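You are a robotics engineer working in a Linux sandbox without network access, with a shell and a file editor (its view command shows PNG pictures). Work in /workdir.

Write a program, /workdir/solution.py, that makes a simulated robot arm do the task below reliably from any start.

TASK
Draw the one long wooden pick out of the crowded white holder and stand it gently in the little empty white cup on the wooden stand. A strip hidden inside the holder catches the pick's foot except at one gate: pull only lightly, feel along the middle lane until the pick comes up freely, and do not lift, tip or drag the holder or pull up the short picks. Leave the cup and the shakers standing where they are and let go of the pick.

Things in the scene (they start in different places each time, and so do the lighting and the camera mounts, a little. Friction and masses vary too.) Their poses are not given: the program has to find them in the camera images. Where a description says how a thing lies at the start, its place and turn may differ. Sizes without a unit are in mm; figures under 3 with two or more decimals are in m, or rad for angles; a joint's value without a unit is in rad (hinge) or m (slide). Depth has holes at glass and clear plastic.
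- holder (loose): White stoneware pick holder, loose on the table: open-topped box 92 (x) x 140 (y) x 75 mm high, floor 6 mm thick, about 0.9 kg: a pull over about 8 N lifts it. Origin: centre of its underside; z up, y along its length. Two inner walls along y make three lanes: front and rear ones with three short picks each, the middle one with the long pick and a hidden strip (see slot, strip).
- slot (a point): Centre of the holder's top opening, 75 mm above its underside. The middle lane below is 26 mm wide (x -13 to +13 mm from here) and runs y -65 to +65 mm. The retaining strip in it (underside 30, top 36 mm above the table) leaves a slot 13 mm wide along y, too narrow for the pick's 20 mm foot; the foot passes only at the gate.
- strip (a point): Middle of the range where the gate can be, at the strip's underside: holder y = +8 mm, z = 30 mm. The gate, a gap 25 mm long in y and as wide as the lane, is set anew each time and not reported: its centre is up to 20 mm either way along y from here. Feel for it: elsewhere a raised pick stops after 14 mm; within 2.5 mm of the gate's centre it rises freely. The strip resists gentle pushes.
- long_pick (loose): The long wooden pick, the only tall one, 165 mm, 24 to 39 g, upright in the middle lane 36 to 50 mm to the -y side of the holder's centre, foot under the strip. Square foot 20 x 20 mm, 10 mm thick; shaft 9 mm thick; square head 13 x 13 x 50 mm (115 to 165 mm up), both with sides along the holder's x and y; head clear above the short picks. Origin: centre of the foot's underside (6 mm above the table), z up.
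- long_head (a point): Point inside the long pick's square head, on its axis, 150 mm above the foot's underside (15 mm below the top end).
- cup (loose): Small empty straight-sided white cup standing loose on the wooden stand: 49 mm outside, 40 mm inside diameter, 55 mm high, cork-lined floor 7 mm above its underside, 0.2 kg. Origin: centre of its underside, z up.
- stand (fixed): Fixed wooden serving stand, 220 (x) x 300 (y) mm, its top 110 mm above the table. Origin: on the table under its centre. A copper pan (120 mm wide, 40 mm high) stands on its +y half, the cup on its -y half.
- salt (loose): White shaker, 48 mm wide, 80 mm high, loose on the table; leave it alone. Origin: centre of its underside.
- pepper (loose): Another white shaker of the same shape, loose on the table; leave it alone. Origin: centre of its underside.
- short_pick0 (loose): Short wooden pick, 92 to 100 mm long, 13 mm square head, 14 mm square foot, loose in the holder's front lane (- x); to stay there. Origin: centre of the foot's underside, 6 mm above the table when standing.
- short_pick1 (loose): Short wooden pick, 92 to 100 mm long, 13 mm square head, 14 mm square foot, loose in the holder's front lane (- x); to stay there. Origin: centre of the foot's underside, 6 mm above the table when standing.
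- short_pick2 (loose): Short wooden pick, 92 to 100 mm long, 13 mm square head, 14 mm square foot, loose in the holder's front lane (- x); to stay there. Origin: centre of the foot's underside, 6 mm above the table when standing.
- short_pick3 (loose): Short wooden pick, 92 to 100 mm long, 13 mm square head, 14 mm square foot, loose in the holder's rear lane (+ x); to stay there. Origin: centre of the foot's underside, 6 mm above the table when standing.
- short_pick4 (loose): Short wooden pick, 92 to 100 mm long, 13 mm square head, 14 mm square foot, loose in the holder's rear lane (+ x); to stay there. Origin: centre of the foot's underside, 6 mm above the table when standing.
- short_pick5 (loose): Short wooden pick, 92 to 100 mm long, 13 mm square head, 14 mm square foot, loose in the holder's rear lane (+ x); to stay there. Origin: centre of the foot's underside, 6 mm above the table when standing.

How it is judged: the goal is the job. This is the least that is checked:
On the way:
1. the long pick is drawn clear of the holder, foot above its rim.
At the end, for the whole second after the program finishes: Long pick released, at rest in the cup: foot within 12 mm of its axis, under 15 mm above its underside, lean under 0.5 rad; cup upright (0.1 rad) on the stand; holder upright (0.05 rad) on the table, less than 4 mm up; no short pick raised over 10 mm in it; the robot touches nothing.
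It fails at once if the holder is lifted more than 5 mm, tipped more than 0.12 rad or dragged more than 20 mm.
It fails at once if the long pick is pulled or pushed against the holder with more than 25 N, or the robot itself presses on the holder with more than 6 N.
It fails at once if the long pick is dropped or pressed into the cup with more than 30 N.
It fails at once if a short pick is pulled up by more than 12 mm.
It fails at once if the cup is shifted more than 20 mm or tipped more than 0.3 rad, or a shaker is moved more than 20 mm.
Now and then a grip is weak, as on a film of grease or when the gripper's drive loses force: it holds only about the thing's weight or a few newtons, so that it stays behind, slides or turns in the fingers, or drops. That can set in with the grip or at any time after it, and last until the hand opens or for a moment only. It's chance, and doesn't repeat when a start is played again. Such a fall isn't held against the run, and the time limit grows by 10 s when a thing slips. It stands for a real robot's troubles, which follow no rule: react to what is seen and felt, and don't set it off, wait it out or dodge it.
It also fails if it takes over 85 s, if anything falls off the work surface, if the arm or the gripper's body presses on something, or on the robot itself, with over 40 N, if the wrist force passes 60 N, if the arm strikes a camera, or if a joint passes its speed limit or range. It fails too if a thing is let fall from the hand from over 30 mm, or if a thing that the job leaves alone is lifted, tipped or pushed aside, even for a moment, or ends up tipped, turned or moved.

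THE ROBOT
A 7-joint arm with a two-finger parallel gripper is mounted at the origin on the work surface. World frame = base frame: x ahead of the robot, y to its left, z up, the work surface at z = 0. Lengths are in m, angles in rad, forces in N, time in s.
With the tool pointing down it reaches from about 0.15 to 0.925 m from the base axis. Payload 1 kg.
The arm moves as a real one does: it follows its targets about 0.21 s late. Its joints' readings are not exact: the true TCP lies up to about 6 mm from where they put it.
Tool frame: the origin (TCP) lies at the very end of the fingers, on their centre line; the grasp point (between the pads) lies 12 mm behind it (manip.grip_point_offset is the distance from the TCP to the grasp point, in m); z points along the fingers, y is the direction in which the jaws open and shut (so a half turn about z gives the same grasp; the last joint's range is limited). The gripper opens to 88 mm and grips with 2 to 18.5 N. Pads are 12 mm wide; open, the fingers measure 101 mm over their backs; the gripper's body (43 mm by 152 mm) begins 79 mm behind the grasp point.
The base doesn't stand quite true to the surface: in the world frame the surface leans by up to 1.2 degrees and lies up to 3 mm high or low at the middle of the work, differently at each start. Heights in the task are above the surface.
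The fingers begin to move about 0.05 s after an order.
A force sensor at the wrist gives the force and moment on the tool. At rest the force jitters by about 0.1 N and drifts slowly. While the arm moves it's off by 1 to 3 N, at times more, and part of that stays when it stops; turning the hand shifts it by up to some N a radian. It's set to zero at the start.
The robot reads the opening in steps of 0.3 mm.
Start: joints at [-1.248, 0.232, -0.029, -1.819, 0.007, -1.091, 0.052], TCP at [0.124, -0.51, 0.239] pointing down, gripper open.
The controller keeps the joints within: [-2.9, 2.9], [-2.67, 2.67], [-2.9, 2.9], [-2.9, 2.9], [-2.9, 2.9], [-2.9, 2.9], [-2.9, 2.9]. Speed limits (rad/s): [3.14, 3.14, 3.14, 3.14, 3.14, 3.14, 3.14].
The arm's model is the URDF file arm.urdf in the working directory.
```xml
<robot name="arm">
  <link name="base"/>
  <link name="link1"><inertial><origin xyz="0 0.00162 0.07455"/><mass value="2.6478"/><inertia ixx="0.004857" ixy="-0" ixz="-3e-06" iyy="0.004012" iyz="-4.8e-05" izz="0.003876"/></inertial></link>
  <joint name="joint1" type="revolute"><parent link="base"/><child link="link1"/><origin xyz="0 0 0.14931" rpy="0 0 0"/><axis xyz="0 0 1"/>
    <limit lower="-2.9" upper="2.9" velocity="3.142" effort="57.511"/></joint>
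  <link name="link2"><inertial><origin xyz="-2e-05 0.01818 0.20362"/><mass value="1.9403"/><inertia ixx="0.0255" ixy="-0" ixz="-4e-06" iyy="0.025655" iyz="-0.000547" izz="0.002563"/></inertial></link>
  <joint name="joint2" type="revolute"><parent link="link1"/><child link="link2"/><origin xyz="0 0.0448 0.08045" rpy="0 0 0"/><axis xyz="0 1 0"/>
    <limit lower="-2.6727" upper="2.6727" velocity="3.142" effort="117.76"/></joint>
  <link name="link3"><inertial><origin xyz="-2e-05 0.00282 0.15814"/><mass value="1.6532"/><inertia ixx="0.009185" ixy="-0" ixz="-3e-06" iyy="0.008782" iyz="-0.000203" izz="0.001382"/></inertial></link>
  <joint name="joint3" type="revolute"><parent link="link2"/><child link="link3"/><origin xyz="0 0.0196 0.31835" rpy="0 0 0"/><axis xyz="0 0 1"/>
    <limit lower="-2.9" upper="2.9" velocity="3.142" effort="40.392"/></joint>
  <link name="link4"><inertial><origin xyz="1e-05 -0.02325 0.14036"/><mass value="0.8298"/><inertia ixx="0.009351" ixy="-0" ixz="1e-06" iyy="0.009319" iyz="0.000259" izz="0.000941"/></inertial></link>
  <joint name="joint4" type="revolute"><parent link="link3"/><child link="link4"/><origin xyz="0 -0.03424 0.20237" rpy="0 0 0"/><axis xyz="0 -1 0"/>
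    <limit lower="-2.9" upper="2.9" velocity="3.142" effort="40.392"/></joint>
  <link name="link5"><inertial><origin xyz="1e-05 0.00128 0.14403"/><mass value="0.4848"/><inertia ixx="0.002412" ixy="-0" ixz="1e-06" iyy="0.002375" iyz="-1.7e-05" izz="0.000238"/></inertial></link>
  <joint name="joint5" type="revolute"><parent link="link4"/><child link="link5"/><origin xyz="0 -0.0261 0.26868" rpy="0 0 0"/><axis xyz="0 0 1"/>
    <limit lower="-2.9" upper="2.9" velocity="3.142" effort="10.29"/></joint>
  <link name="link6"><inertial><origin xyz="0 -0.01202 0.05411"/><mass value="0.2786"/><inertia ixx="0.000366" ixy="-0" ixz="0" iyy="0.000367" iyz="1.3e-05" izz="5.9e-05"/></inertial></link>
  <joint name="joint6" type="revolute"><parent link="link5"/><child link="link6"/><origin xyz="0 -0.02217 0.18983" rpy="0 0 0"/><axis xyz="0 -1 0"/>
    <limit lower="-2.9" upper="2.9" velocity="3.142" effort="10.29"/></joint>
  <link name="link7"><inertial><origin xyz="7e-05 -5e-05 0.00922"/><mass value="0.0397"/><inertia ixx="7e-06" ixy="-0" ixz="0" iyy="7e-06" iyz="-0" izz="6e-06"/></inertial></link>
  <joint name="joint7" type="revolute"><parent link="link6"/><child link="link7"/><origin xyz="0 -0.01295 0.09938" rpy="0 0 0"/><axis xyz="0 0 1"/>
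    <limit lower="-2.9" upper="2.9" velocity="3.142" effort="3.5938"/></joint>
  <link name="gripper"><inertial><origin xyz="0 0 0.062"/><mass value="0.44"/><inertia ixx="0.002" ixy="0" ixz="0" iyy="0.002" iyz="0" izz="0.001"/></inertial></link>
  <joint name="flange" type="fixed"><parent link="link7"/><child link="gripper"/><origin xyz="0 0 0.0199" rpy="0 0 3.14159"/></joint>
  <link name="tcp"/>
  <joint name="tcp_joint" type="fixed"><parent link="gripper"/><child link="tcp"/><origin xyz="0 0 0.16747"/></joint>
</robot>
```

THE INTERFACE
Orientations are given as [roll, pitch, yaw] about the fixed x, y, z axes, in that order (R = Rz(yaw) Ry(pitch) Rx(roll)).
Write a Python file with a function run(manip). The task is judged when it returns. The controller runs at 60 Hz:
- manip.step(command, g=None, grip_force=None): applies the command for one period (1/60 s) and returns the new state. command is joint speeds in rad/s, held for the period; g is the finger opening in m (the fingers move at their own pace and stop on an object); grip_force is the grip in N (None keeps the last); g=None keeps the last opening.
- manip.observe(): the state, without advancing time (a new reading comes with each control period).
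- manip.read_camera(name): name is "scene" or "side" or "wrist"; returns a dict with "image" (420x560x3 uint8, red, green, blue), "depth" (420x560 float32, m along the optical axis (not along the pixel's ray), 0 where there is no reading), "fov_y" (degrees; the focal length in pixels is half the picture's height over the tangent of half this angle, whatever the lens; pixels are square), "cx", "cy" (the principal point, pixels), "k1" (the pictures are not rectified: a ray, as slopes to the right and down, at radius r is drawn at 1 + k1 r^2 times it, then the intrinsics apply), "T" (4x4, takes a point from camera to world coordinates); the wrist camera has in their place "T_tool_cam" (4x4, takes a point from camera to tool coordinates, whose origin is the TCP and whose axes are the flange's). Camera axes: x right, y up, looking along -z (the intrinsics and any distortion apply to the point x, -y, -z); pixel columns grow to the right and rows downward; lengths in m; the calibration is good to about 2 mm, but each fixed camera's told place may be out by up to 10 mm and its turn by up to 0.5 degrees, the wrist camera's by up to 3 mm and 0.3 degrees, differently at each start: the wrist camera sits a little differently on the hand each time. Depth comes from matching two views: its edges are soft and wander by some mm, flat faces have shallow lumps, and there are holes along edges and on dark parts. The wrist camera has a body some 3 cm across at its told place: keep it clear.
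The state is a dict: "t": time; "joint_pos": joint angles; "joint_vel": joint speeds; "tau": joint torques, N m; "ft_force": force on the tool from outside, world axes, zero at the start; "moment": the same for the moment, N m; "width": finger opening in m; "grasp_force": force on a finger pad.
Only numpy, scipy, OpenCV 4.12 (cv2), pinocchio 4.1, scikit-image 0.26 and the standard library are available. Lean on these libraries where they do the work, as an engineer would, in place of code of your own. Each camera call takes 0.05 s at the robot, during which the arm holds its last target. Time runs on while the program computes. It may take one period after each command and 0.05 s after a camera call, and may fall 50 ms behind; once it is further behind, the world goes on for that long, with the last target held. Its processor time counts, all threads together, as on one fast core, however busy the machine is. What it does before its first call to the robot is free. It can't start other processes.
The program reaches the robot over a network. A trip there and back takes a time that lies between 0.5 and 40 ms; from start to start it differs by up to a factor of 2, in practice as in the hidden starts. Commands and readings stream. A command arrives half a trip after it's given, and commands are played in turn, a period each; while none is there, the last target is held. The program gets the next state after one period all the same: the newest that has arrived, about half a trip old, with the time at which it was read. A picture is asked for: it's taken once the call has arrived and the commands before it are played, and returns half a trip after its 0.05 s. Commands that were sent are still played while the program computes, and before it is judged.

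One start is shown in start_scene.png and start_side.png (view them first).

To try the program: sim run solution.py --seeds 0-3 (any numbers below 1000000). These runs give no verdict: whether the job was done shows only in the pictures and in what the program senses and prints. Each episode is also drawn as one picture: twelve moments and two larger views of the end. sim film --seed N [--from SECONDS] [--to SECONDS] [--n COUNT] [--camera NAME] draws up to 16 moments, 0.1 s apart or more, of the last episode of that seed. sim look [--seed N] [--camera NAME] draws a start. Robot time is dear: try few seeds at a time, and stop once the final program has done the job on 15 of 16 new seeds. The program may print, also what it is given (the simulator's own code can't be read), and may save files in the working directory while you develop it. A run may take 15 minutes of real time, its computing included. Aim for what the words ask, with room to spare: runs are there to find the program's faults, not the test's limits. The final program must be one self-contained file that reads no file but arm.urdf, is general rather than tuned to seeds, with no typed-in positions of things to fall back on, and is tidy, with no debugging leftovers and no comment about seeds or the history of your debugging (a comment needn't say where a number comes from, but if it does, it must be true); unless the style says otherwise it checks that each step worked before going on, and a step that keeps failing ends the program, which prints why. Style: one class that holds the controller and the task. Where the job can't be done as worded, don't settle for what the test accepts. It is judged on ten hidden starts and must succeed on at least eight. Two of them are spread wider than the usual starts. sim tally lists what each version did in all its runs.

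View /workdir/start_scene.png

View /workdir/start_side.png

```bash
cd /workdir; ls -la; sim --help; cat arm.urdf | head -60; nproc
```

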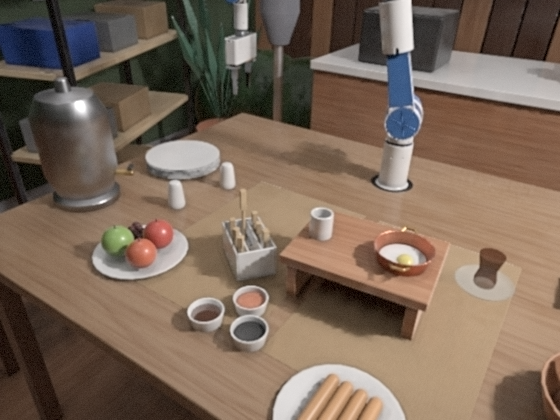

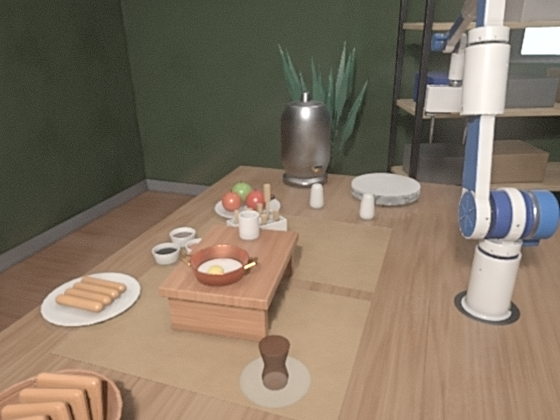

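```text
total 672
drwxr-xr-x  3 agent agent   4096 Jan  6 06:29 .
drwxr-xr-x 23 root  root    4096 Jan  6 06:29 ..
-rw-r--r--  1 agent agent   3444 Jan  1  1970 arm.urdf
drwxr-xr-x  2 agent agent   4096 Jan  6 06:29 pics
-rw-r--r--  1 agent agent 345203 Jan  1  1970 start_scene.png
-rw-r--r--  1 agent agent 323465 Jan  1  1970 start_side.png
usage: sim [-h] {run,look,film,tally} ...

positional arguments:
  {run,look,film,tally}

options:
  -h, --help            show this help message and exit
<robot name="arm">
  <link name="base"/>
  <link name="link1"><inertial><origin xyz="0 0.00162 0.07455"/><mass value="2.6478"/><inertia ixx="0.004857" ixy="-0" ixz="-3e-06" iyy="0.004012" iyz="-4.8e-05" izz="0.003876"/></inertial></link>
  <joint name="joint1" type="revolute"><parent link="base"/><child link="link1"/><origin xyz="0 0 0.14931" rpy="0 0 0"/><axis xyz="0 0 1"/>
    <limit lower="-2.9" upper="2.9" velocity="3.142" effort="57.511"/></joint>
  <link name="link2"><inertial><origin xyz="-2e-05 0.01818 0.20362"/><mass value="1.9403"/><inertia ixx="0.0255" ixy="-0" ixz="-4e-06" iyy="0.025655" iyz="-0.000547" izz="0.002563"/></inertial></link>
  <joint name="joint2" type="revolute"><parent link="link1"/><child link="link2"/><origin xyz="0 0.0448 0.08045" rpy="0 0 0"/><axis xyz="0 1 0"/>
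    <limit lower="-2.6727" upper="2.6727" velocity="3.142" effort="117.76"/></joint>
  <link name="link3"><inertial><origin xyz="-2e-05 0.00282 0.15814"/><mass value="1.6532"/><inertia ixx="0.009185" ixy="-0" ixz="-3e-06" iyy="0.008782" iyz="-0.000203" izz="0.001382"/></inertial></link>
  <joint name="joint3" type="revolute"><parent link="link2"/><child link="link3"/><origin xyz="0 0.0196 0.31835" rpy="0 0 0"/><axis xyz="0 0 1"/>
    <limit lower="-2.9" upper="2.9" velocity="3.142" effort="40.392"/></joint>
  <link name="link4"><inertial><origin xyz="1e-05 -0.02325 0.14036"/><mass value="0.8298"/><inertia ixx="0.009351" ixy="-0" ixz="1e-06" iyy="0.009319" iyz="0.000259" izz="0.000941"/></inertial></link>
  <joint name="joint4" type="revolute"><parent link="link3"/><child link="link4"/><origin xyz="0 -0.03424 0.20237" rpy="0 0 0"/><axis xyz="0 -1 0"/>
    <limit lower="-2.9" upper="2.9" velocity="3.142" effort="40.392"/></joint>
  <link name="link5"><inertial><origin xyz="1e-05 0.00128 0.14403"/><mass value="0.4848"/><inertia ixx="0.002412" ixy="-0" ixz="1e-06" iyy="0.002375" iyz="-1.7e-05" izz="0.000238"/></inertial></link>
  <joint name="joint5" type="revolute"><parent link="link4"/><child link="link5"/><origin xyz="0 -0.0261 0.26868" rpy="0 0 0"/><axis xyz="0 0 1"/>
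    <limit lower="-2.9" upper="2.9" velocity="3.142" effort="10.29"/></joint>
  <link name="link6"><inertial><origin xyz="0 -0.01202 0.05411"/><mass value="0.2786"/><inertia ixx="0.000366" ixy="-0" ixz="0" iyy="0.000367" iyz="1.3e-05" izz="5.9e-05"/></inertial></link>
  <joint name="joint6" type="revolute"><parent link="link5"/><child link="link6"/><origin xyz="0 -0.02217 0.18983" rpy="0 0 0"/><axis xyz="0 -1 0"/>
    <limit lower="-2.9" upper="2.9" velocity="3.142" effort="10.29"/></joint>
  <link name="link7"><inertial><origin xyz="7e-05 -5e-05 0.00922"/><mass value="0.0397"/><inertia ixx="7e-06" ixy="-0" ixz="0" iyy="7e-06" iyz="-0" izz="6e-06"/></inertial></link>
  <joint name="joint7" type="revolute"><parent link="link6"/><child link="link7"/><origin xyz="0 -0.01295 0.09938" rpy="0 0 0"/><axis xyz="0 0 1"/>
    <limit lower="-2.9" upper="2.9" velocity="3.142" effort="3.5938"/></joint>
  <link name="gripper"><inertial><origin xyz="0 0 0.062"/><mass value="0.44"/><inertia ixx="0.002" ixy="0" ixz="0" iyy="0.002" iyz="0" izz="0.001"/></inertial></link>
  <joint name="flange" type="fixed"><parent link="link7"/><child link="gripper"/><origin xyz="0 0 0.0199" rpy="0 0 3.14159"/></joint>
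  <link name="tcp"/>
  <joint name="tcp_joint" type="fixed"><parent link="gripper"/><child link="tcp"/><origin xyz="0 0 0.16747"/></joint>
</robot>4
```

```bash
cd /workdir; for c in run look film tally; do sim $c --help; done; ls pics; for s in 1 2 3 4 5 6; do sim look --seed $s --camera scene; done; sim look --seed 1 --camera wrist; ls pics; python -c "import matplotlib" 
```

```text
usage: sim run [-h] [--seeds SEEDS] [--film] program

positional arguments:
  program

options:
  -h, --help     show this help message and exit
  --seeds SEEDS
  --film
usage: sim look [-h] [--seed SEED] [--camera CAMERA]

options:
  -h, --help       show this help message and exit
  --seed SEED
  --camera CAMERA
usage: sim film [-h] [--seed SEED] [--from START] [--to STOP] [--n N]
                [--camera CAMERA]

options:
  -h, --help       show this help message and exit
  --seed SEED
  --from START
  --to STOP
  --n N
  --camera CAMERA
usage: sim tally [-h] [program]

positional arguments:
  program

options:
  -h, --help  show this help message and exit
picture: /workdir/pics/look_1.png
picture: /workdir/pics/look_2.png
picture: /workdir/pics/look_3.png
picture: /workdir/pics/look_4.png
picture: /workdir/pics/look_5.png
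picture: /workdir/pics/look_6.png
picture: /workdir/pics/look_7.png
look_1.png
look_2.png
look_3.png
look_4.png
look_5.png
look_6.png
look_7.png
Traceback (most recent call last):
  File "<string>", line 1, in <module>
    import matplotlib
ModuleNotFoundError: No module named 'matplotlib'
```

```bash
cd /workdir; python -c "
import cv2,numpy as np
im=[cv2.imread(f'pics/look_{i}.png') for i in range(1,8)]
print([i.shape for i in im])
cv2.imwrite('m.png',np.vstack([np.hstack(im[:3]),np.hstack(im[3:6])]))"
```

View /workdir/m.png

View /workdir/pics/look_7.png

```text
[(420, 560, 3), (420, 560, 3), (420, 560, 3), (420, 560, 3), (420, 560, 3), (420, 560, 3), (420, 560, 3)]
```

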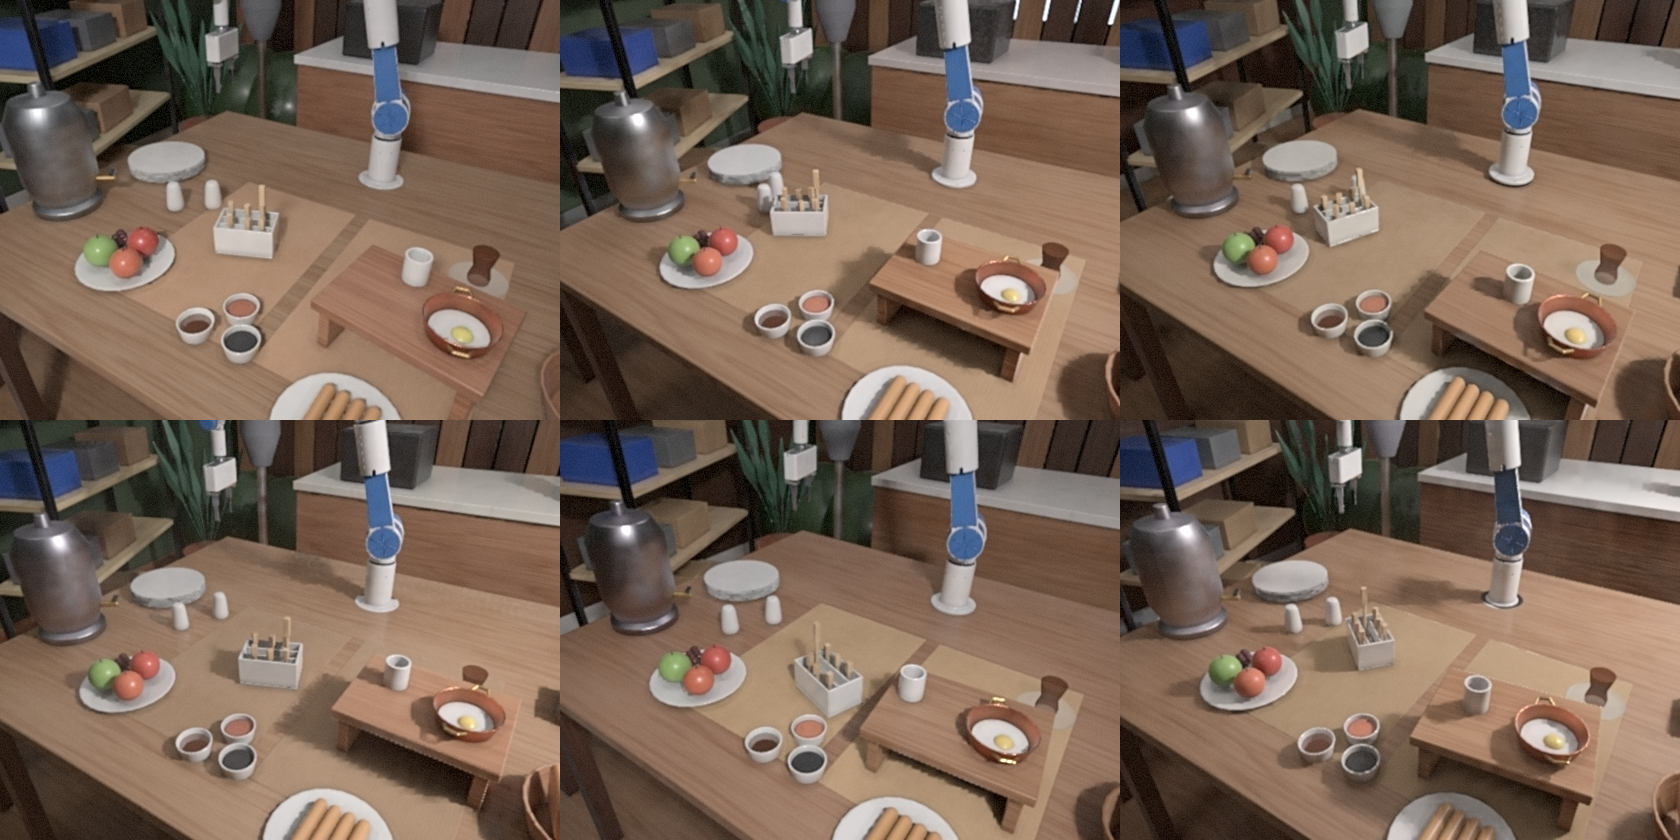

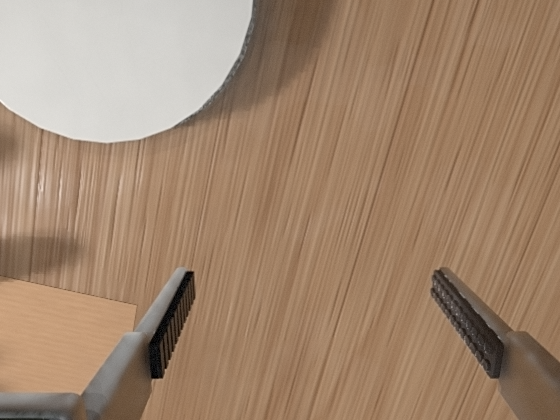

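```bash
cd /workdir; mkdir -p d; cat > grab.py <<'E'
import numpy as np, pickle, time, os
def run(manip):
    o={n:manip.read_camera(n) for n in ("scene","side","wrist")}
    o['s']=manip.observe()
    print(o['s'], manip.grip_point_offset, [a for a in dir(manip) if a[0]!='_'])
    for n in ("scene","side","wrist"):
        print(n,{k:v for k,v in o[n].items() if k not in('image','depth')})
    k=len([f for f in os.listdir('d') if f.startswith('g')])
    pickle.dump(o,open(f'd/g{time.time_ns()}.pkl','wb'))
E
time sim run grab.py --seeds 0-3; ls d
```

```text
seed 0: ran (1.46 s)
  peaks (forces smoothed over 0.04 s; joint_speed as a share of its limit): {'wrist_N': 0.01, 'joint_speed': 0.0}
  printed:
    {'t': 0.1583, 'joint_pos': array([-1.24849386,  0.23215193, -0.02863446, -1.81941533,  0.00759574,
           -1.0910456 ,  0.05209773]), 'joint_vel': array([-6.09543479e-05,  5.02370167e-07, -1.38248506e-04,  4.86372820e-04,
            1.28056894e-04, -2.18342840e-04,  7.17647240e-04]), 'tau': array([-4.66606662e-02, -1.06744494e+01, -3.72527890e-01,  6.68069679e+00,
           -2.18434399e-01,  3.02128321e-02, -1.65095184e-03]), 'ft_force': array([-0.04567031,  0.0590517 , -0.05932124]), 'moment': array([-0.00450249,  0.00275799, -0.00373322]), 'grasp_force': 0.0, 'width': 0.088128} 0.0115 ['IKError', 'grip_point_offset', 'observe', 'read_camera', 'step']
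    scene {'fov_y': 50.12561369136118, 'cx': 279.8387328742255, 'cy': 213.41117166470548, 'k1': 0.04022610789886081, 'T': array([[-0.54964783, -0.45145595,  0.70290454,  1.24163436],
           [ 0.83513357, -0.31804879,  0.44877265,  0.40025101],
           [ 0.02095685,  0.83368609,  0.55184085,  0.7040826 ],
           [ 0.        ,  0.        ,  0.        ,  1.        ]])}
    side {'fov_y': 50.505375785478236, 'cx': 283.25282553152294, 'cy': 210.74450698262294, 'k1': 0.010476233209374769, 'T': array([[-0.93826345,  0.14969968, -0.31185207,  0.14587178],
           [-0.3455309 , -0.36274947,  0.86546012,  0.89932129],
           [ 0.01643493,  0.91978412,  0.39208044,  0.55800397],
           [ 0.        ,  0.        ,  0.        ,  1.        ]])}
    wrist {'fov_y': 52.419791074877466, 'cx': 281.1689855040845, 'cy': 201.7827141032386, 'k1': -0.007487387334122801, 'T_tool_cam': array([[ 7.34760107e-04,  9.65183959e-01,  2.61570995e-01,
             7.05184891e-02],
           [ 9.99999713e-01, -6.60605377e-04, -3.71425673e-04,
            -1.49690393e-02],
           [-1.85698896e-04,  2.61571193e-01, -9.65184167e-01,
            -1.47156369e-01],
           [ 0.00000000e+00,  0.00000000e+00,  0.00000000e+00,
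             1.00000000e+00]])}
seed 1: ran (1.45 s)
  peaks (forces smoothed over 0.04 s; joint_speed as a share of its limit): {'wrist_N': 0.01, 'joint_speed': 0.0}
  printed:
    {'t': 0.15, 'joint_pos': array([-1.24851183,  0.2321573 , -0.02865095, -1.82031954,  0.00757742,
           -1.09103574,  0.05209665]), 'joint_vel': array([-7.33381922e-05, -5.87863443e-04,  3.38670882e-04,  1.54625210e-04,
            1.04790833e-04, -7.65389543e-05,  1.93320668e-04]), 'tau': array([ 1.67120050e-01, -1.07685024e+01, -2.48992128e-01,  5.86301199e+00,
           -2.15675455e-01,  3.38365807e-02,  3.92111588e-03]), 'ft_force': array([0.03257637, 0.01957299, 0.00736276]), 'moment': array([-0.00873394,  0.00540742, -0.00522402]), 'grasp_force': 0.0, 'width': 0.088128} 0.0115 ['IKError', 'grip_point_offset', 'observe', 'read_camera', 'step']
    scene {'fov_y': 50.12561369136118, 'cx': 279.8387328742255, 'cy': 213.41117166470548, 'k1': 0.04022610789886081, 'T': array([[-0.52611472, -0.43610561,  0.7300789 ,  1.25661811],
           [ 0.85025429, -0.28636629,  0.44165822,  0.38852272],
           [ 0.01646036,  0.85311561,  0.52146219,  0.64082982],
           [ 0.        ,  0.        ,  0.        ,  1.        ]])}
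    side {'fov_y': 50.505375785478236, 'cx': 283.25282553152294, 'cy': 210.74450698262294, 'k1': 0.010476233209374769, 'T': array([[-0.94569604,  0.1252199 , -0.29996495,  0.15465852],
           [-0.3250412 , -0.37192345,  0.86949477,  0.91999932],
           [-0.00268595,  0.91977873,  0.39242816,  0.56358763],
           [ 0.        ,  0.        ,  0.        ,  1.        ]])}
    wrist {'fov_y': 52.419791074877466, 'cx': 281.1689855040845, 'cy': 201.7827141032386, 'k1': -0.007487387334122801, 'T_tool_cam': array([[ 7.34760107e-04,  9.65183959e-01,  2.61570995e-01,
             7.05186543e-02],
           [ 9.99999713e-01, -6.60605377e-04, -3.71425673e-04,
            -1.49699450e-02],
           [-1.85698896e-04,  2.61571193e-01, -9.65184167e-01,
            -1.47160856e-01],
           [ 0.00000000e+00,  0.00000000e+00,  0.00000000e+00,
             1.00000000e+00]])}
seed 2: ran (1.46 s)
  peaks (forces smoothed over 0.04 s; joint_speed as a share of its limit): {'wrist_N': 0.01, 'joint_speed': 0.0}
  printed:
    {'t': 0.1583, 'joint_pos': array([-1.24849287,  0.23215295, -0.02862942, -1.82032515,  0.00759719,
           -1.09105093,  0.05210283]), 'joint_vel': array([-9.42753443e-05, -1.00929525e-04,  9.57745692e-05,  3.05423137e-04,
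            3.46130722e-05,  5.27639874e-05,  2.98179584e-04]), 'tau': array([-9.95735415e-02, -1.06279510e+01, -3.94084326e-01,  5.89554016e+00,
           -2.27633734e-01,  2.36289868e-02, -3.07277250e-03]), 'ft_force': array([-0.07142979,  0.04468502,  0.02166587]), 'moment': array([0.00589168, 0.00407302, 0.00287114]), 'grasp_force': 0.0, 'width': 0.088128} 0.0115 ['IKError', 'grip_point_offset', 'observe', 'read_camera', 'step']
    scene {'fov_y': 50.12561369136118, 'cx': 279.8387328742255, 'cy': 213.41117166470548, 'k1': 0.04022610789886081, 'T': array([[-0.54911465, -0.46092149,  0.69715456,  1.25700384],
           [ 0.83570547, -0.29450692,  0.46353215,  0.40796859],
           [-0.00833508,  0.83714817,  0.54691267,  0.68701959],
           [ 0.        ,  0.        ,  0.        ,  1.        ]])}
    side {'fov_y': 50.505375785478236, 'cx': 283.25282553152294, 'cy': 210.74450698262294, 'k1': 0.010476233209374769, 'T': array([[-0.93773874,  0.1359568 , -0.3196276 ,  0.14068242],
           [-0.34727343, -0.38518433,  0.85500538,  0.91762929],
           [-0.00687175,  0.91276984,  0.40841645,  0.59371131],
           [ 0.        ,  0.        ,  0.        ,  1.        ]])}
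    wrist {'fov_y': 52.419791074877466, 'cx': 281.1689855040845, 'cy': 201.7827141032386, 'k1': -0.007487387334122801, 'T_tool_cam': array([[ 7.34760107e-04,  9.65183959e-01,  2.61570995e-01,
             7.05130814e-02],
           [ 9.99999713e-01, -6.60605377e-04, -3.71425673e-04,
            -1.49733551e-02],
           [-1.85698896e-04,  2.61571193e-01, -9.65184167e-01,
            -1.47164967e-01],
           [ 0.00000000e+00,  0.00000000e+00,  0.00000000e+00,
             1.00000000e+00]])}
seed 3: ran (1.46 s)
  peaks (forces smoothed over 0.04 s; joint_speed as a share of its limit): {'wrist_N': 0.01, 'joint_speed': 0.0}
  printed:
    {'t': 0.1583, 'joint_pos': array([-1.24848027,  0.23216458, -0.028606  , -1.82031113,  0.0076037 ,
           -1.0910302 ,  0.05211092]), 'joint_vel': array([ 6.50788967e-05,  3.31566030e-04, -1.99180722e-04, -5.89380399e-04,
            8.09001329e-04,  3.26710065e-04, -7.07908358e-04]), 'tau': array([-2.19291232e-01, -1.08607744e+01, -4.94343745e-01,  5.84923754e+00,
           -2.33416028e-01,  2.60905738e-02,  6.80334968e-04]), 'ft_force': array([-0.03982194,  0.08343034,  0.02601928]), 'moment': array([ 0.00394751,  0.00494104, -0.00742705]), 'grasp_force': 0.0, 'width': 0.088128} 0.0115 ['IKError', 'grip_point_offset', 'observe', 'read_camera', 'step']
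    scene {'fov_y': 50.12561369136118, 'cx': 279.8387328742255, 'cy': 213.41117166470548, 'k1': 0.04022610789886081, 'T': array([[-0.54469542, -0.47394064,  0.69187222,  1.24629563],
           [ 0.83851191, -0.29370727,  0.4589486 ,  0.39894766],
           [-0.01430649,  0.8301303 ,  0.55738587,  0.69509444],
           [ 0.        ,  0.        ,  0.        ,  1.        ]])}
    side {'fov_y': 50.505375785478236, 'cx': 283.25282553152294, 'cy': 210.74450698262294, 'k1': 0.010476233209374769, 'T': array([[-0.94186729,  0.10902158, -0.31780546,  0.11432949],
           [-0.33583062, -0.33416385,  0.88065448,  0.93002583],
           [-0.01018875,  0.93618845,  0.35135078,  0.54285021],
           [ 0.        ,  0.        ,  0.        ,  1.        ]])}
    wrist {'fov_y': 52.419791074877466, 'cx': 281.1689855040845, 'cy': 201.7827141032386, 'k1': -0.007487387334122801, 'T_tool_cam': array([[ 7.34760107e-04,  9.65183959e-01,  2.61570995e-01,
             7.05168210e-02],
           [ 9.99999713e-01, -6.60605377e-04, -3.71425673e-04,
            -1.49704408e-02],
           [-1.85698896e-04,  2.61571193e-01, -9.65184167e-01,
            -1.47159301e-01],
           [ 0.00000000e+00,  0.00000000e+00,  0.00000000e+00,
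             1.00000000e+00]])}
4 run
g1799217027095506221.pkl
g1799217027097535764.pkl
g1799217027161541022.pkl
g1799217028169689313.pkl

real	0m7.074s
user	0m0.023s
sys	0m0.016s
```

```bash
cd /workdir; cat > vis.py <<'E'
import numpy as np, cv2, pickle, glob
def rays(c):
    f=210/np.tan(np.radians(c['fov_y'])/2)
    v,u=np.mgrid[:420,:560]
    x=(u-c['cx'])/f;y=(v-c['cy'])/f
    xu,yu=x,y
    for _ in range(4):
        s=1+c['k1']*(xu**2+yu**2); xu,yu=x/s,y/s
    return np.dstack([xu,-yu,-np.ones_like(xu)])
def cloud(c,T=None):
    T=c['T'] if T is None else T
    return (rays(c)*c['depth'][...,None])@T[:3,:3].T+T[:3,3]
def top(P,col,x0,x1,y0,y1,res,zm=.2):
    W=int((y1-y0)/res);H=int((x1-x0)/res)
    o=np.argsort(P[:,2]);P=P[o];col=col[o]
    i=((x1-P[:,0])/res).astype(int);j=((y1-P[:,1])/res).astype(int)
    k=(i>=0)&(i<H)&(j>=0)&(j<W)
    a=np.zeros((H,W,3),np.uint8);b=a.copy()
    a[i[k],j[k]]=col[k][:,::-1]
    b[i[k],j[k]]=cv2.applyColorMap(np.clip(P[k,2]/zm*255,0,255).astype(np.uint8)[:,None],cv2.COLORMAP_TURBO)[:,0]
    return a,b
E
python -c "
from vis import *
rows=[]
for f in sorted(glob.glob('d/g*'))[:2]:
    o=pickle.load(open(f,'rb'));c=o['scene'];P=cloud(c);m=(c['depth']>0)&(P[...,2]<.3)
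    z=cv2.applyColorMap(np.clip(P[...,2]/.2*255,0,255).astype(np.uint8),cv2.COLORMAP_TURBO);z[c['depth']==0]=0
    a,b=top(P[m],c['image'][m],0.1,.94,-.6,.52,.002)
    c=o['side'];P=cloud(c);m=(c['depth']>0)&(P[...,2]<.3)
    a,b2=top(P[m],c['image'][m],0.1,.94,-.6,.52,.002)
    rows.append(np.hstack([z,cv2.resize(b,(560,420)),cv2.resize(b2,(560,420))]))
cv2.imwrite('m.png',np.vstack(rows))
"
```

View /workdir/m.png

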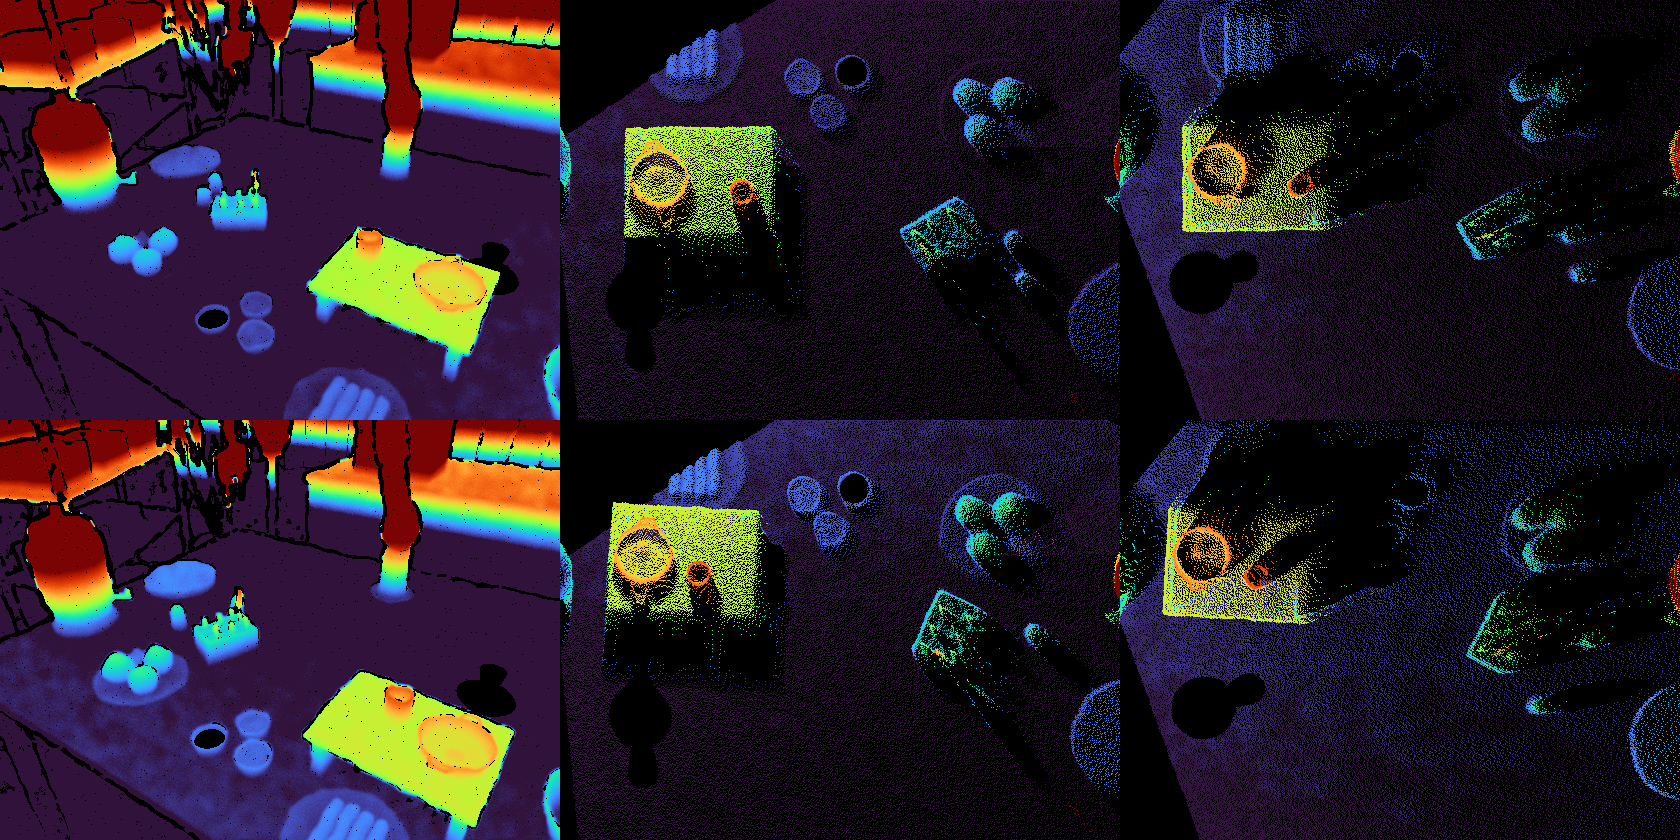

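```bash
cd /workdir; cat > core.py <<'E'
import cv2
import numpy as np
import pinocchio as pin
from scipy import ndimage, optimize
from scipy.spatial.transform import Rotation
DT=1/60
class Base:
    def __init__(self, manip):
        self.manip=manip
        self.model=pin.buildModelFromUrdf("arm.urdf"); self.data=self.model.createData()
        self.tcp=self.model.getFrameId("tcp")
        self.rays={}
        self.state=manip.observe()
        self.q=np.array(self.state["joint_pos"])
        self.log=[]
    def fk(self,q):
        pin.framesForwardKinematics(self.model,self.data,q)
        return self.data.oMf[self.tcp].homogeneous.copy()
    def ik(self,T,q,iters=2):
        q=q.copy()
        for _ in range(iters):
            now=self.fk(q)
            err=np.r_[T[:3,3]-now[:3,3],pin.log3(T[:3,:3]@now[:3,:3].T)]
            J=pin.computeFrameJacobian(self.model,self.data,q,self.tcp,pin.LOCAL_WORLD_ALIGNED)
            q+=J.T@np.linalg.solve(J@J.T+1e-5*np.eye(6),err)
        return q
    def step(self,q=None,**kw):
        v=np.zeros(7) if q is None else np.clip((q-self.q)/DT,-2.4,2.4)
        self.q=self.q+v*DT
        self.state=self.manip.step(v,**kw)
        s=self.state
        self.log.append(np.r_[s['t'],self.fk(self.q)[:3,3],self.fk(s['joint_pos'])[:3,3],s['ft_force'],s['moment'],s['width'],s['grasp_force']])
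    def wait(self,t,**kw):
        for _ in range(round(t/DT)): self.step(**kw)
    def move(self,T,dur):
        A=self.fk(self.q); w=pin.log3(T[:3,:3]@A[:3,:3].T); n=max(1,round(dur/DT))
        for i in range(1,n+1):
            u=i/n; s=u**3*(10-15*u+6*u*u)
            B=np.eye(4); B[:3,:3]=pin.exp3(w*s)@A[:3,:3]; B[:3,3]=A[:3,3]+s*(T[:3,3]-A[:3,3])
            self.step(self.ik(B,self.q))
    def pose(self,p,yaw):
        T=np.eye(4);T[:3,:3]=Rotation.from_euler('xyz',[np.pi,0,yaw]).as_matrix();T[:3,3]=p;return T
    def look(self,name):
        c=self.manip.read_camera(name)
        if name=='wrist':
            c['tool']=self.fk(self.manip.observe()['joint_pos']); c['T']=c['tool']@c['T_tool_cam']
        return c
E
cat > coarse.py <<'E'
from vis import *
from scipy import ndimage
def plane(P):
    P=P[(np.abs(P[:,2])<.04)&(np.hypot(P[:,0],P[:,1])<.9)][::7]
    A=np.c_[P[:,:2],np.ones(len(P))];c=np.array([0,0,np.median(P[:,2])])
    for tol in(.02,.01,.005,.003,.003):
        k=np.abs(P[:,2]-A@c)<tol;c=np.linalg.lstsq(A[k],P[k,2],rcond=None)[0]
    return c
def coarse(c):
    P=cloud(c);m=(c['depth']>0)&(np.hypot(P[...,0],P[...,1])<.95)
    sat=cv2.cvtColor(c['image'],cv2.COLOR_RGB2HSV)[...,1][m];P=P[m]
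    pl=plane(P);h=P[:,2]-P[:,:2]@pl[:2]-pl[2]
    res=.005
    ij=((P[:,:2]+1)/res).astype(int)
    def grid(k):
        g=np.zeros((400,400),np.float32);np.add.at(g,tuple(ij[k].T),1);return g
    tall=ndimage.maximum_filter(ndimage.uniform_filter(grid(h>.2),3)>1,17)
    flat=grid(np.abs(h-.11)<.006)>0
    flat=ndimage.binary_opening(ndimage.binary_closing(flat),np.ones((7,7)))
    lab,n=ndimage.label(flat);big=lab==1+np.argmax(np.bincount(lab.ravel())[1:])
    hull=cv2.convexHull(np.argwhere(big)[:,::-1].astype(np.int32));stand=np.zeros((400,400),np.uint8);cv2.fillConvexPoly(stand,hull,1)
    white=sat<60
    g=(grid(white&(h>.045)&(h<.085))>0)&~tall&~ndimage.maximum_filter(stand>0,5)
    s=cv2.filter2D(g.astype(np.float32),-1,cv2.getStructuringElement(cv2.MORPH_ELLIPSE,(31,31)).astype(np.float32))
    hc=(np.array(np.unravel_index(s.argmax(),s.shape))+.5)*res-1
    g=(grid(white&(h>.15)&(h<.175))>0)&(ndimage.maximum_filter(stand>0,7))
    s2=cv2.filter2D(g.astype(np.float32),-1,cv2.getStructuringElement(cv2.MORPH_ELLIPSE,(11,11)).astype(np.float32))
    cc=(np.array(np.unravel_index(s2.argmax(),s.shape))+.5)*res-1
    return pl,hc,cc,s.max(),s2.max()
if __name__=='__main__':
    for f in sorted(glob.glob('d/g*')):
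        o=pickle.load(open(f,'rb'));print(coarse(o['scene']))
E
python coarse.py
python -c "
from core import *
class M:
    def observe(s): return {'joint_pos':[-1.248, 0.232, -0.029, -1.819, 0.007, -1.091, 0.052]}
b=Base(M());print(b.fk(b.q).round(3))"
cat > t1.py <<'E'
import sys; sys.path.insert(0,'/workdir')
from core import *
from coarse import *
import time
def run(manip):
    b=Base(manip); o={}
    o['scene']=b.look('scene'); pl,hc,cc,_,_=coarse(o['scene']); print(pl,hc,cc,manip.observe()['t'])
    A=b.fk(b.q); yaw0=np.arctan2(A[1,0],A[0,0]); 
    def view(p,zt,z):
        yaw=yaw0+1.248+np.arctan2(p[1],p[0])
        T=b.pose([0,0,z],yaw); C=T@b.look('wrist')['T_tool_cam']; d=-C[:3,2]; hit=C[:3,3]+d*(zt-C[2,3])/d[2]
        T[:2,3]=p-hit[:2]; return T
    b.move(view(hc,.075,.27),2.0); b.wait(.6); o['h1']=b.look('wrist')
    b.move(view(hc,.075,.20),1.0); b.wait(.6); o['h2']=b.look('wrist')
    b.move(view(hc,.075,.27),1.0)
    b.move(view(cc,.165,.27),2.0); b.wait(.6); o['c1']=b.look('wrist')
    b.move(view(cc,.165,.33),1.0); b.wait(.6,g=0.013); b.wait(1); o['c2']=b.look('wrist')
    o['log']=np.array(b.log); print(b.q, b.state['joint_pos']-b.q)
    pickle.dump(o,open(f'd/w{time.time_ns()}.pkl','wb'))
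E
sim run t1.py --seeds 0-2
```

```text
(array([ 0.00485361,  0.02178772, -0.01162895]), array([ 0.4725, -0.2475]), array([0.5525, 0.1525]), np.float32(364.0), np.float32(71.0))
(array([ 0.02274136,  0.00318694, -0.01452325]), array([ 0.5225, -0.2525]), array([0.6275, 0.2425]), np.float32(364.0), np.float32(59.0))
(array([-0.01374285,  0.00400667, -0.0005863 ]), array([ 0.5225, -0.1525]), array([0.5625, 0.2625]), np.float32(401.0), np.float32(64.0))
(array([-0.0053856 ,  0.01773233,  0.01435121]), array([ 0.4175, -0.1975]), array([0.5425, 0.0825]), np.float32(351.0), np.float32(61.0))
[[ 0.237 -0.971 -0.001  0.124]
 [-0.971 -0.237  0.    -0.51 ]
 [-0.     0.    -1.     0.238]
 [ 0.     0.     0.     1.   ]]
seed 0: ran (12.3 s, 0.08 s of it while the program computed)
  peaks (forces smoothed over 0.04 s; joint_speed as a share of its limit): {'wrist_N': 0.29, 'joint_speed': 0.15}
  printed:
    [-0.0053856   0.01773233  0.01435121] [ 0.4175 -0.1975] [0.5425 0.0825] 0.1333
    [-0.4107718   0.17484996  0.70185669 -1.70098897 -0.11656516 -1.30822424
      0.24696231] [-3.30415998e-06 -6.49151592e-04 -7.01356531e-05  3.52922576e-05
     -2.03394295e-04  2.60605075e-04 -7.36036853e-05]
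seed 1: ran (12.3 s, 0.08 s of it while the program computed)
  peaks (forces smoothed over 0.04 s; joint_speed as a share of its limit): {'wrist_N': 0.37, 'joint_speed': 0.18}
  printed:
    [-0.01374285  0.00400667 -0.0005863 ] [ 0.5225 -0.1525] [0.5625 0.2625] 0.1333
    [-0.14694493  0.33386524  0.82207559 -1.54367482 -0.24739024 -1.37213065
      0.34394853] [ 2.23534468e-05 -7.73286406e-04 -4.71332274e-05  9.22376298e-04
     -1.84401447e-04  2.24235476e-04 -6.71531731e-05]
seed 2: ran (12.39 s, 0.17 s of it while the program computed)
  peaks (forces smoothed over 0.04 s; joint_speed as a share of its limit): {'wrist_N': 0.31, 'joint_speed': 0.14}
  printed:
    [ 0.00485361  0.02178772 -0.01162895] [ 0.4725 -0.2475] [0.5525 0.1525] 0.175
    [-0.29871895  0.22705123  0.73758052 -1.64939912 -0.15668485 -1.32575934
      0.27889231] [-3.48844524e-05 -6.57474798e-04 -7.94846449e-05  9.20281667e-04
     -1.99134165e-04  2.43231284e-04 -7.46863119e-05]
seed 0 drawn, picture: /workdir/pics/film_7_0.png
seed 1 drawn, picture: /workdir/pics/film_7_1.png
seed 2 drawn, picture: /workdir/pics/film_7_2.png
3 run
```

```bash
cd /workdir; python -c "
from vis import *
rows=[]
for f in sorted(glob.glob('d/w*'))[:2]:
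    o=pickle.load(open(f,'rb'))
    r1=[];r2=[]
    for k in ('h1','h2','c2'):
        c=o[k];P=cloud(c)
        z=cv2.applyColorMap(np.clip(P[...,2]/.2*255,0,255).astype(np.uint8),cv2.COLORMAP_TURBO);z[c['depth']==0]=0
        r1.append(c['image'][...,::-1]);r2.append(z); print(c['depth'][c['depth']>0].min())
    rows+=[np.hstack(r1),np.hstack(r2)]
cv2.imwrite('m.png',np.vstack(rows))
L=o['log'];print(L[::20].round(4)[:,[0,1,4,2,5,3,6,7,8,9]])
"
```

View /workdir/m.png

```text
0.06781971
0.06801217
0.067385785
0.06804703
0.06792693
0.06760445
[[ 2.00000e-01  1.24300e-01  1.24300e-01 -5.10000e-01 -5.10000e-01
   2.38100e-01  2.38100e-01 -9.92000e-02  1.31000e-02 -8.32000e-02]
 [ 5.33300e-01  1.36600e-01  1.25600e-01 -4.98300e-01 -5.09000e-01
   2.39400e-01  2.38900e-01 -4.27600e-01  2.94300e-01 -1.00350e+00]
 [ 8.66700e-01  1.92100e-01  1.56000e-01 -4.45800e-01 -4.80500e-01
   2.45200e-01  2.41900e-01 -7.31600e-01 -1.02090e+00 -8.87900e-01]
 [ 1.20000e+00  2.81500e-01  2.28400e-01 -3.61200e-01 -4.14200e-01
   2.54600e-01  2.49500e-01  1.12900e+00  1.56660e+00 -6.26000e-01]
 [ 1.53330e+00  3.69000e-01  3.19600e-01 -2.78500e-01 -3.28500e-01
   2.63700e-01  2.59200e-01 -1.36470e+00  1.36810e+00 -9.08000e-01]
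 [ 1.86670e+00  4.19800e-01  3.91800e-01 -2.30400e-01 -2.56700e-01
   2.69000e-01  2.66900e-01  5.27300e-01 -3.40400e-01  2.37600e-01]
 [ 2.20000e+00  4.29300e-01  4.24400e-01 -2.21500e-01 -2.26200e-01
   2.70000e-01  2.69800e-01 -1.24150e+00 -3.22800e-01  1.25400e-01]
 [ 2.53330e+00  4.29300e-01  4.28700e-01 -2.21500e-01 -2.22200e-01
   2.70000e-01  2.70200e-01 -1.12580e+00 -1.49100e-01 -4.24000e-02]
 [ 2.97500e+00  4.29200e-01  4.29200e-01 -2.21400e-01 -2.21600e-01
   2.69600e-01  2.70300e-01 -6.33700e-01 -1.78000e-01 -1.19000e-01]
 [ 3.30830e+00  4.23600e-01  4.28600e-01 -2.18200e-01 -2.20800e-01
   2.45700e-01  2.63900e-01  1.54000e-01 -8.33400e-01  4.31000e-02]
 [ 3.64170e+00  4.14500e-01  4.20100e-01 -2.13000e-01 -2.15300e-01
   2.07200e-01  2.28700e-01 -1.51190e+00 -2.45900e-01 -1.44710e+00]
 [ 3.97500e+00  4.12800e-01  4.13700e-01 -2.12000e-01 -2.12400e-01
   2.00000e-01  2.03500e-01 -8.41100e-01 -1.02700e-01 -1.26400e-01]
 [ 4.30830e+00  4.12800e-01  4.13100e-01 -2.12000e-01 -2.12200e-01
   2.00000e-01  2.00700e-01 -4.88300e-01  6.55000e-02 -1.36000e-01]
 [ 4.74170e+00  4.13300e-01  4.13000e-01 -2.12200e-01 -2.12100e-01
   2.01900e-01  2.00400e-01 -6.10300e-01  1.79000e-02 -1.54000e-02]
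 [ 5.07500e+00  4.20500e-01  4.15300e-01 -2.16400e-01 -2.13100e-01
   2.32800e-01  2.11200e-01 -5.45300e-01 -6.04500e-01 -1.41600e+00]
 [ 5.40830e+00  4.28500e-01  4.24500e-01 -2.21000e-01 -2.19300e-01
   2.66800e-01  2.49100e-01 -1.26800e+00  9.06900e-01 -1.21480e+00]
 [ 5.80000e+00  4.29700e-01  4.28900e-01 -2.20400e-01 -2.21500e-01
   2.70000e-01  2.69000e-01 -3.46500e-01 -1.06100e-01  5.74000e-02]
 [ 6.13330e+00  4.39900e-01  4.32900e-01 -1.94000e-01 -2.14100e-01
   2.70000e-01  2.70900e-01 -1.28070e+00 -4.07300e-01  1.01200e-01]
 [ 6.46670e+00  4.66500e-01  4.50300e-01 -1.25600e-01 -1.68900e-01
   2.70000e-01  2.70500e-01 -1.91090e+00 -1.18260e+00 -1.40000e-01]
 [ 6.80000e+00  5.00800e-01  4.80200e-01 -3.69000e-02 -9.02000e-02
   2.70000e-01  2.70400e-01 -1.25690e+00 -1.31410e+00 -6.18900e-01]
 [ 7.13330e+00  5.28700e-01  5.12700e-01  3.50000e-02 -6.20000e-03
   2.70000e-01  2.70400e-01 -1.76790e+00  3.62000e-01  1.92630e+00]
 [ 7.46670e+00  5.40600e-01  5.34600e-01  6.56000e-02  4.92000e-02
   2.70000e-01  2.70200e-01 -1.58080e+00  7.57900e-01 -7.30000e-03]
 [ 7.80000e+00  5.41300e-01  5.40800e-01  6.75000e-02  6.57000e-02
   2.70000e-01  2.70300e-01 -6.29200e-01  9.40000e-03  3.86000e-02]
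 [ 8.13330e+00  5.41300e-01  5.41300e-01  6.75000e-02  6.71000e-02
   2.70000e-01  2.70400e-01 -7.92500e-01 -4.55400e-01 -5.19000e-02]
 [ 8.56670e+00  5.42500e-01  5.41400e-01  6.76000e-02  6.74000e-02
   2.74300e-01  2.70600e-01 -6.46600e-01 -4.82500e-01 -2.31000e-01]
 [ 8.90000e+00  5.50900e-01  5.45700e-01  6.82000e-02  6.86000e-02
   3.05600e-01  2.85300e-01 -7.85200e-01 -1.09270e+00 -3.62200e-01]
 [ 9.23330e+00  5.57300e-01  5.54600e-01  6.86000e-02  6.86000e-02
   3.29200e-01  3.17800e-01 -1.00390e+00 -2.25000e-01 -2.65300e-01]
 [ 9.56670e+00  5.57500e-01  5.57300e-01  6.86000e-02  6.85000e-02
   3.30000e-01  3.29300e-01 -6.54200e-01 -5.70400e-01  1.58000e-02]
 [ 9.90000e+00  5.57500e-01  5.57500e-01  6.86000e-02  6.86000e-02
   3.30000e-01  3.30200e-01 -9.71600e-01 -4.14200e-01 -1.07400e-01]
 [ 1.02333e+01  5.57500e-01  5.57600e-01  6.86000e-02  6.86000e-02
   3.30000e-01  3.30300e-01 -9.25600e-01 -5.00100e-01  2.79000e-02]
 [ 1.05667e+01  5.57500e-01  5.57600e-01  6.86000e-02  6.86000e-02
   3.30000e-01  3.30300e-01 -9.12700e-01 -6.02300e-01 -1.60000e-03]
 [ 1.09000e+01  5.57500e-01  5.57600e-01  6.86000e-02  6.86000e-02
   3.30000e-01  3.30300e-01 -8.21000e-01 -4.74700e-01  7.86000e-02]]
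```

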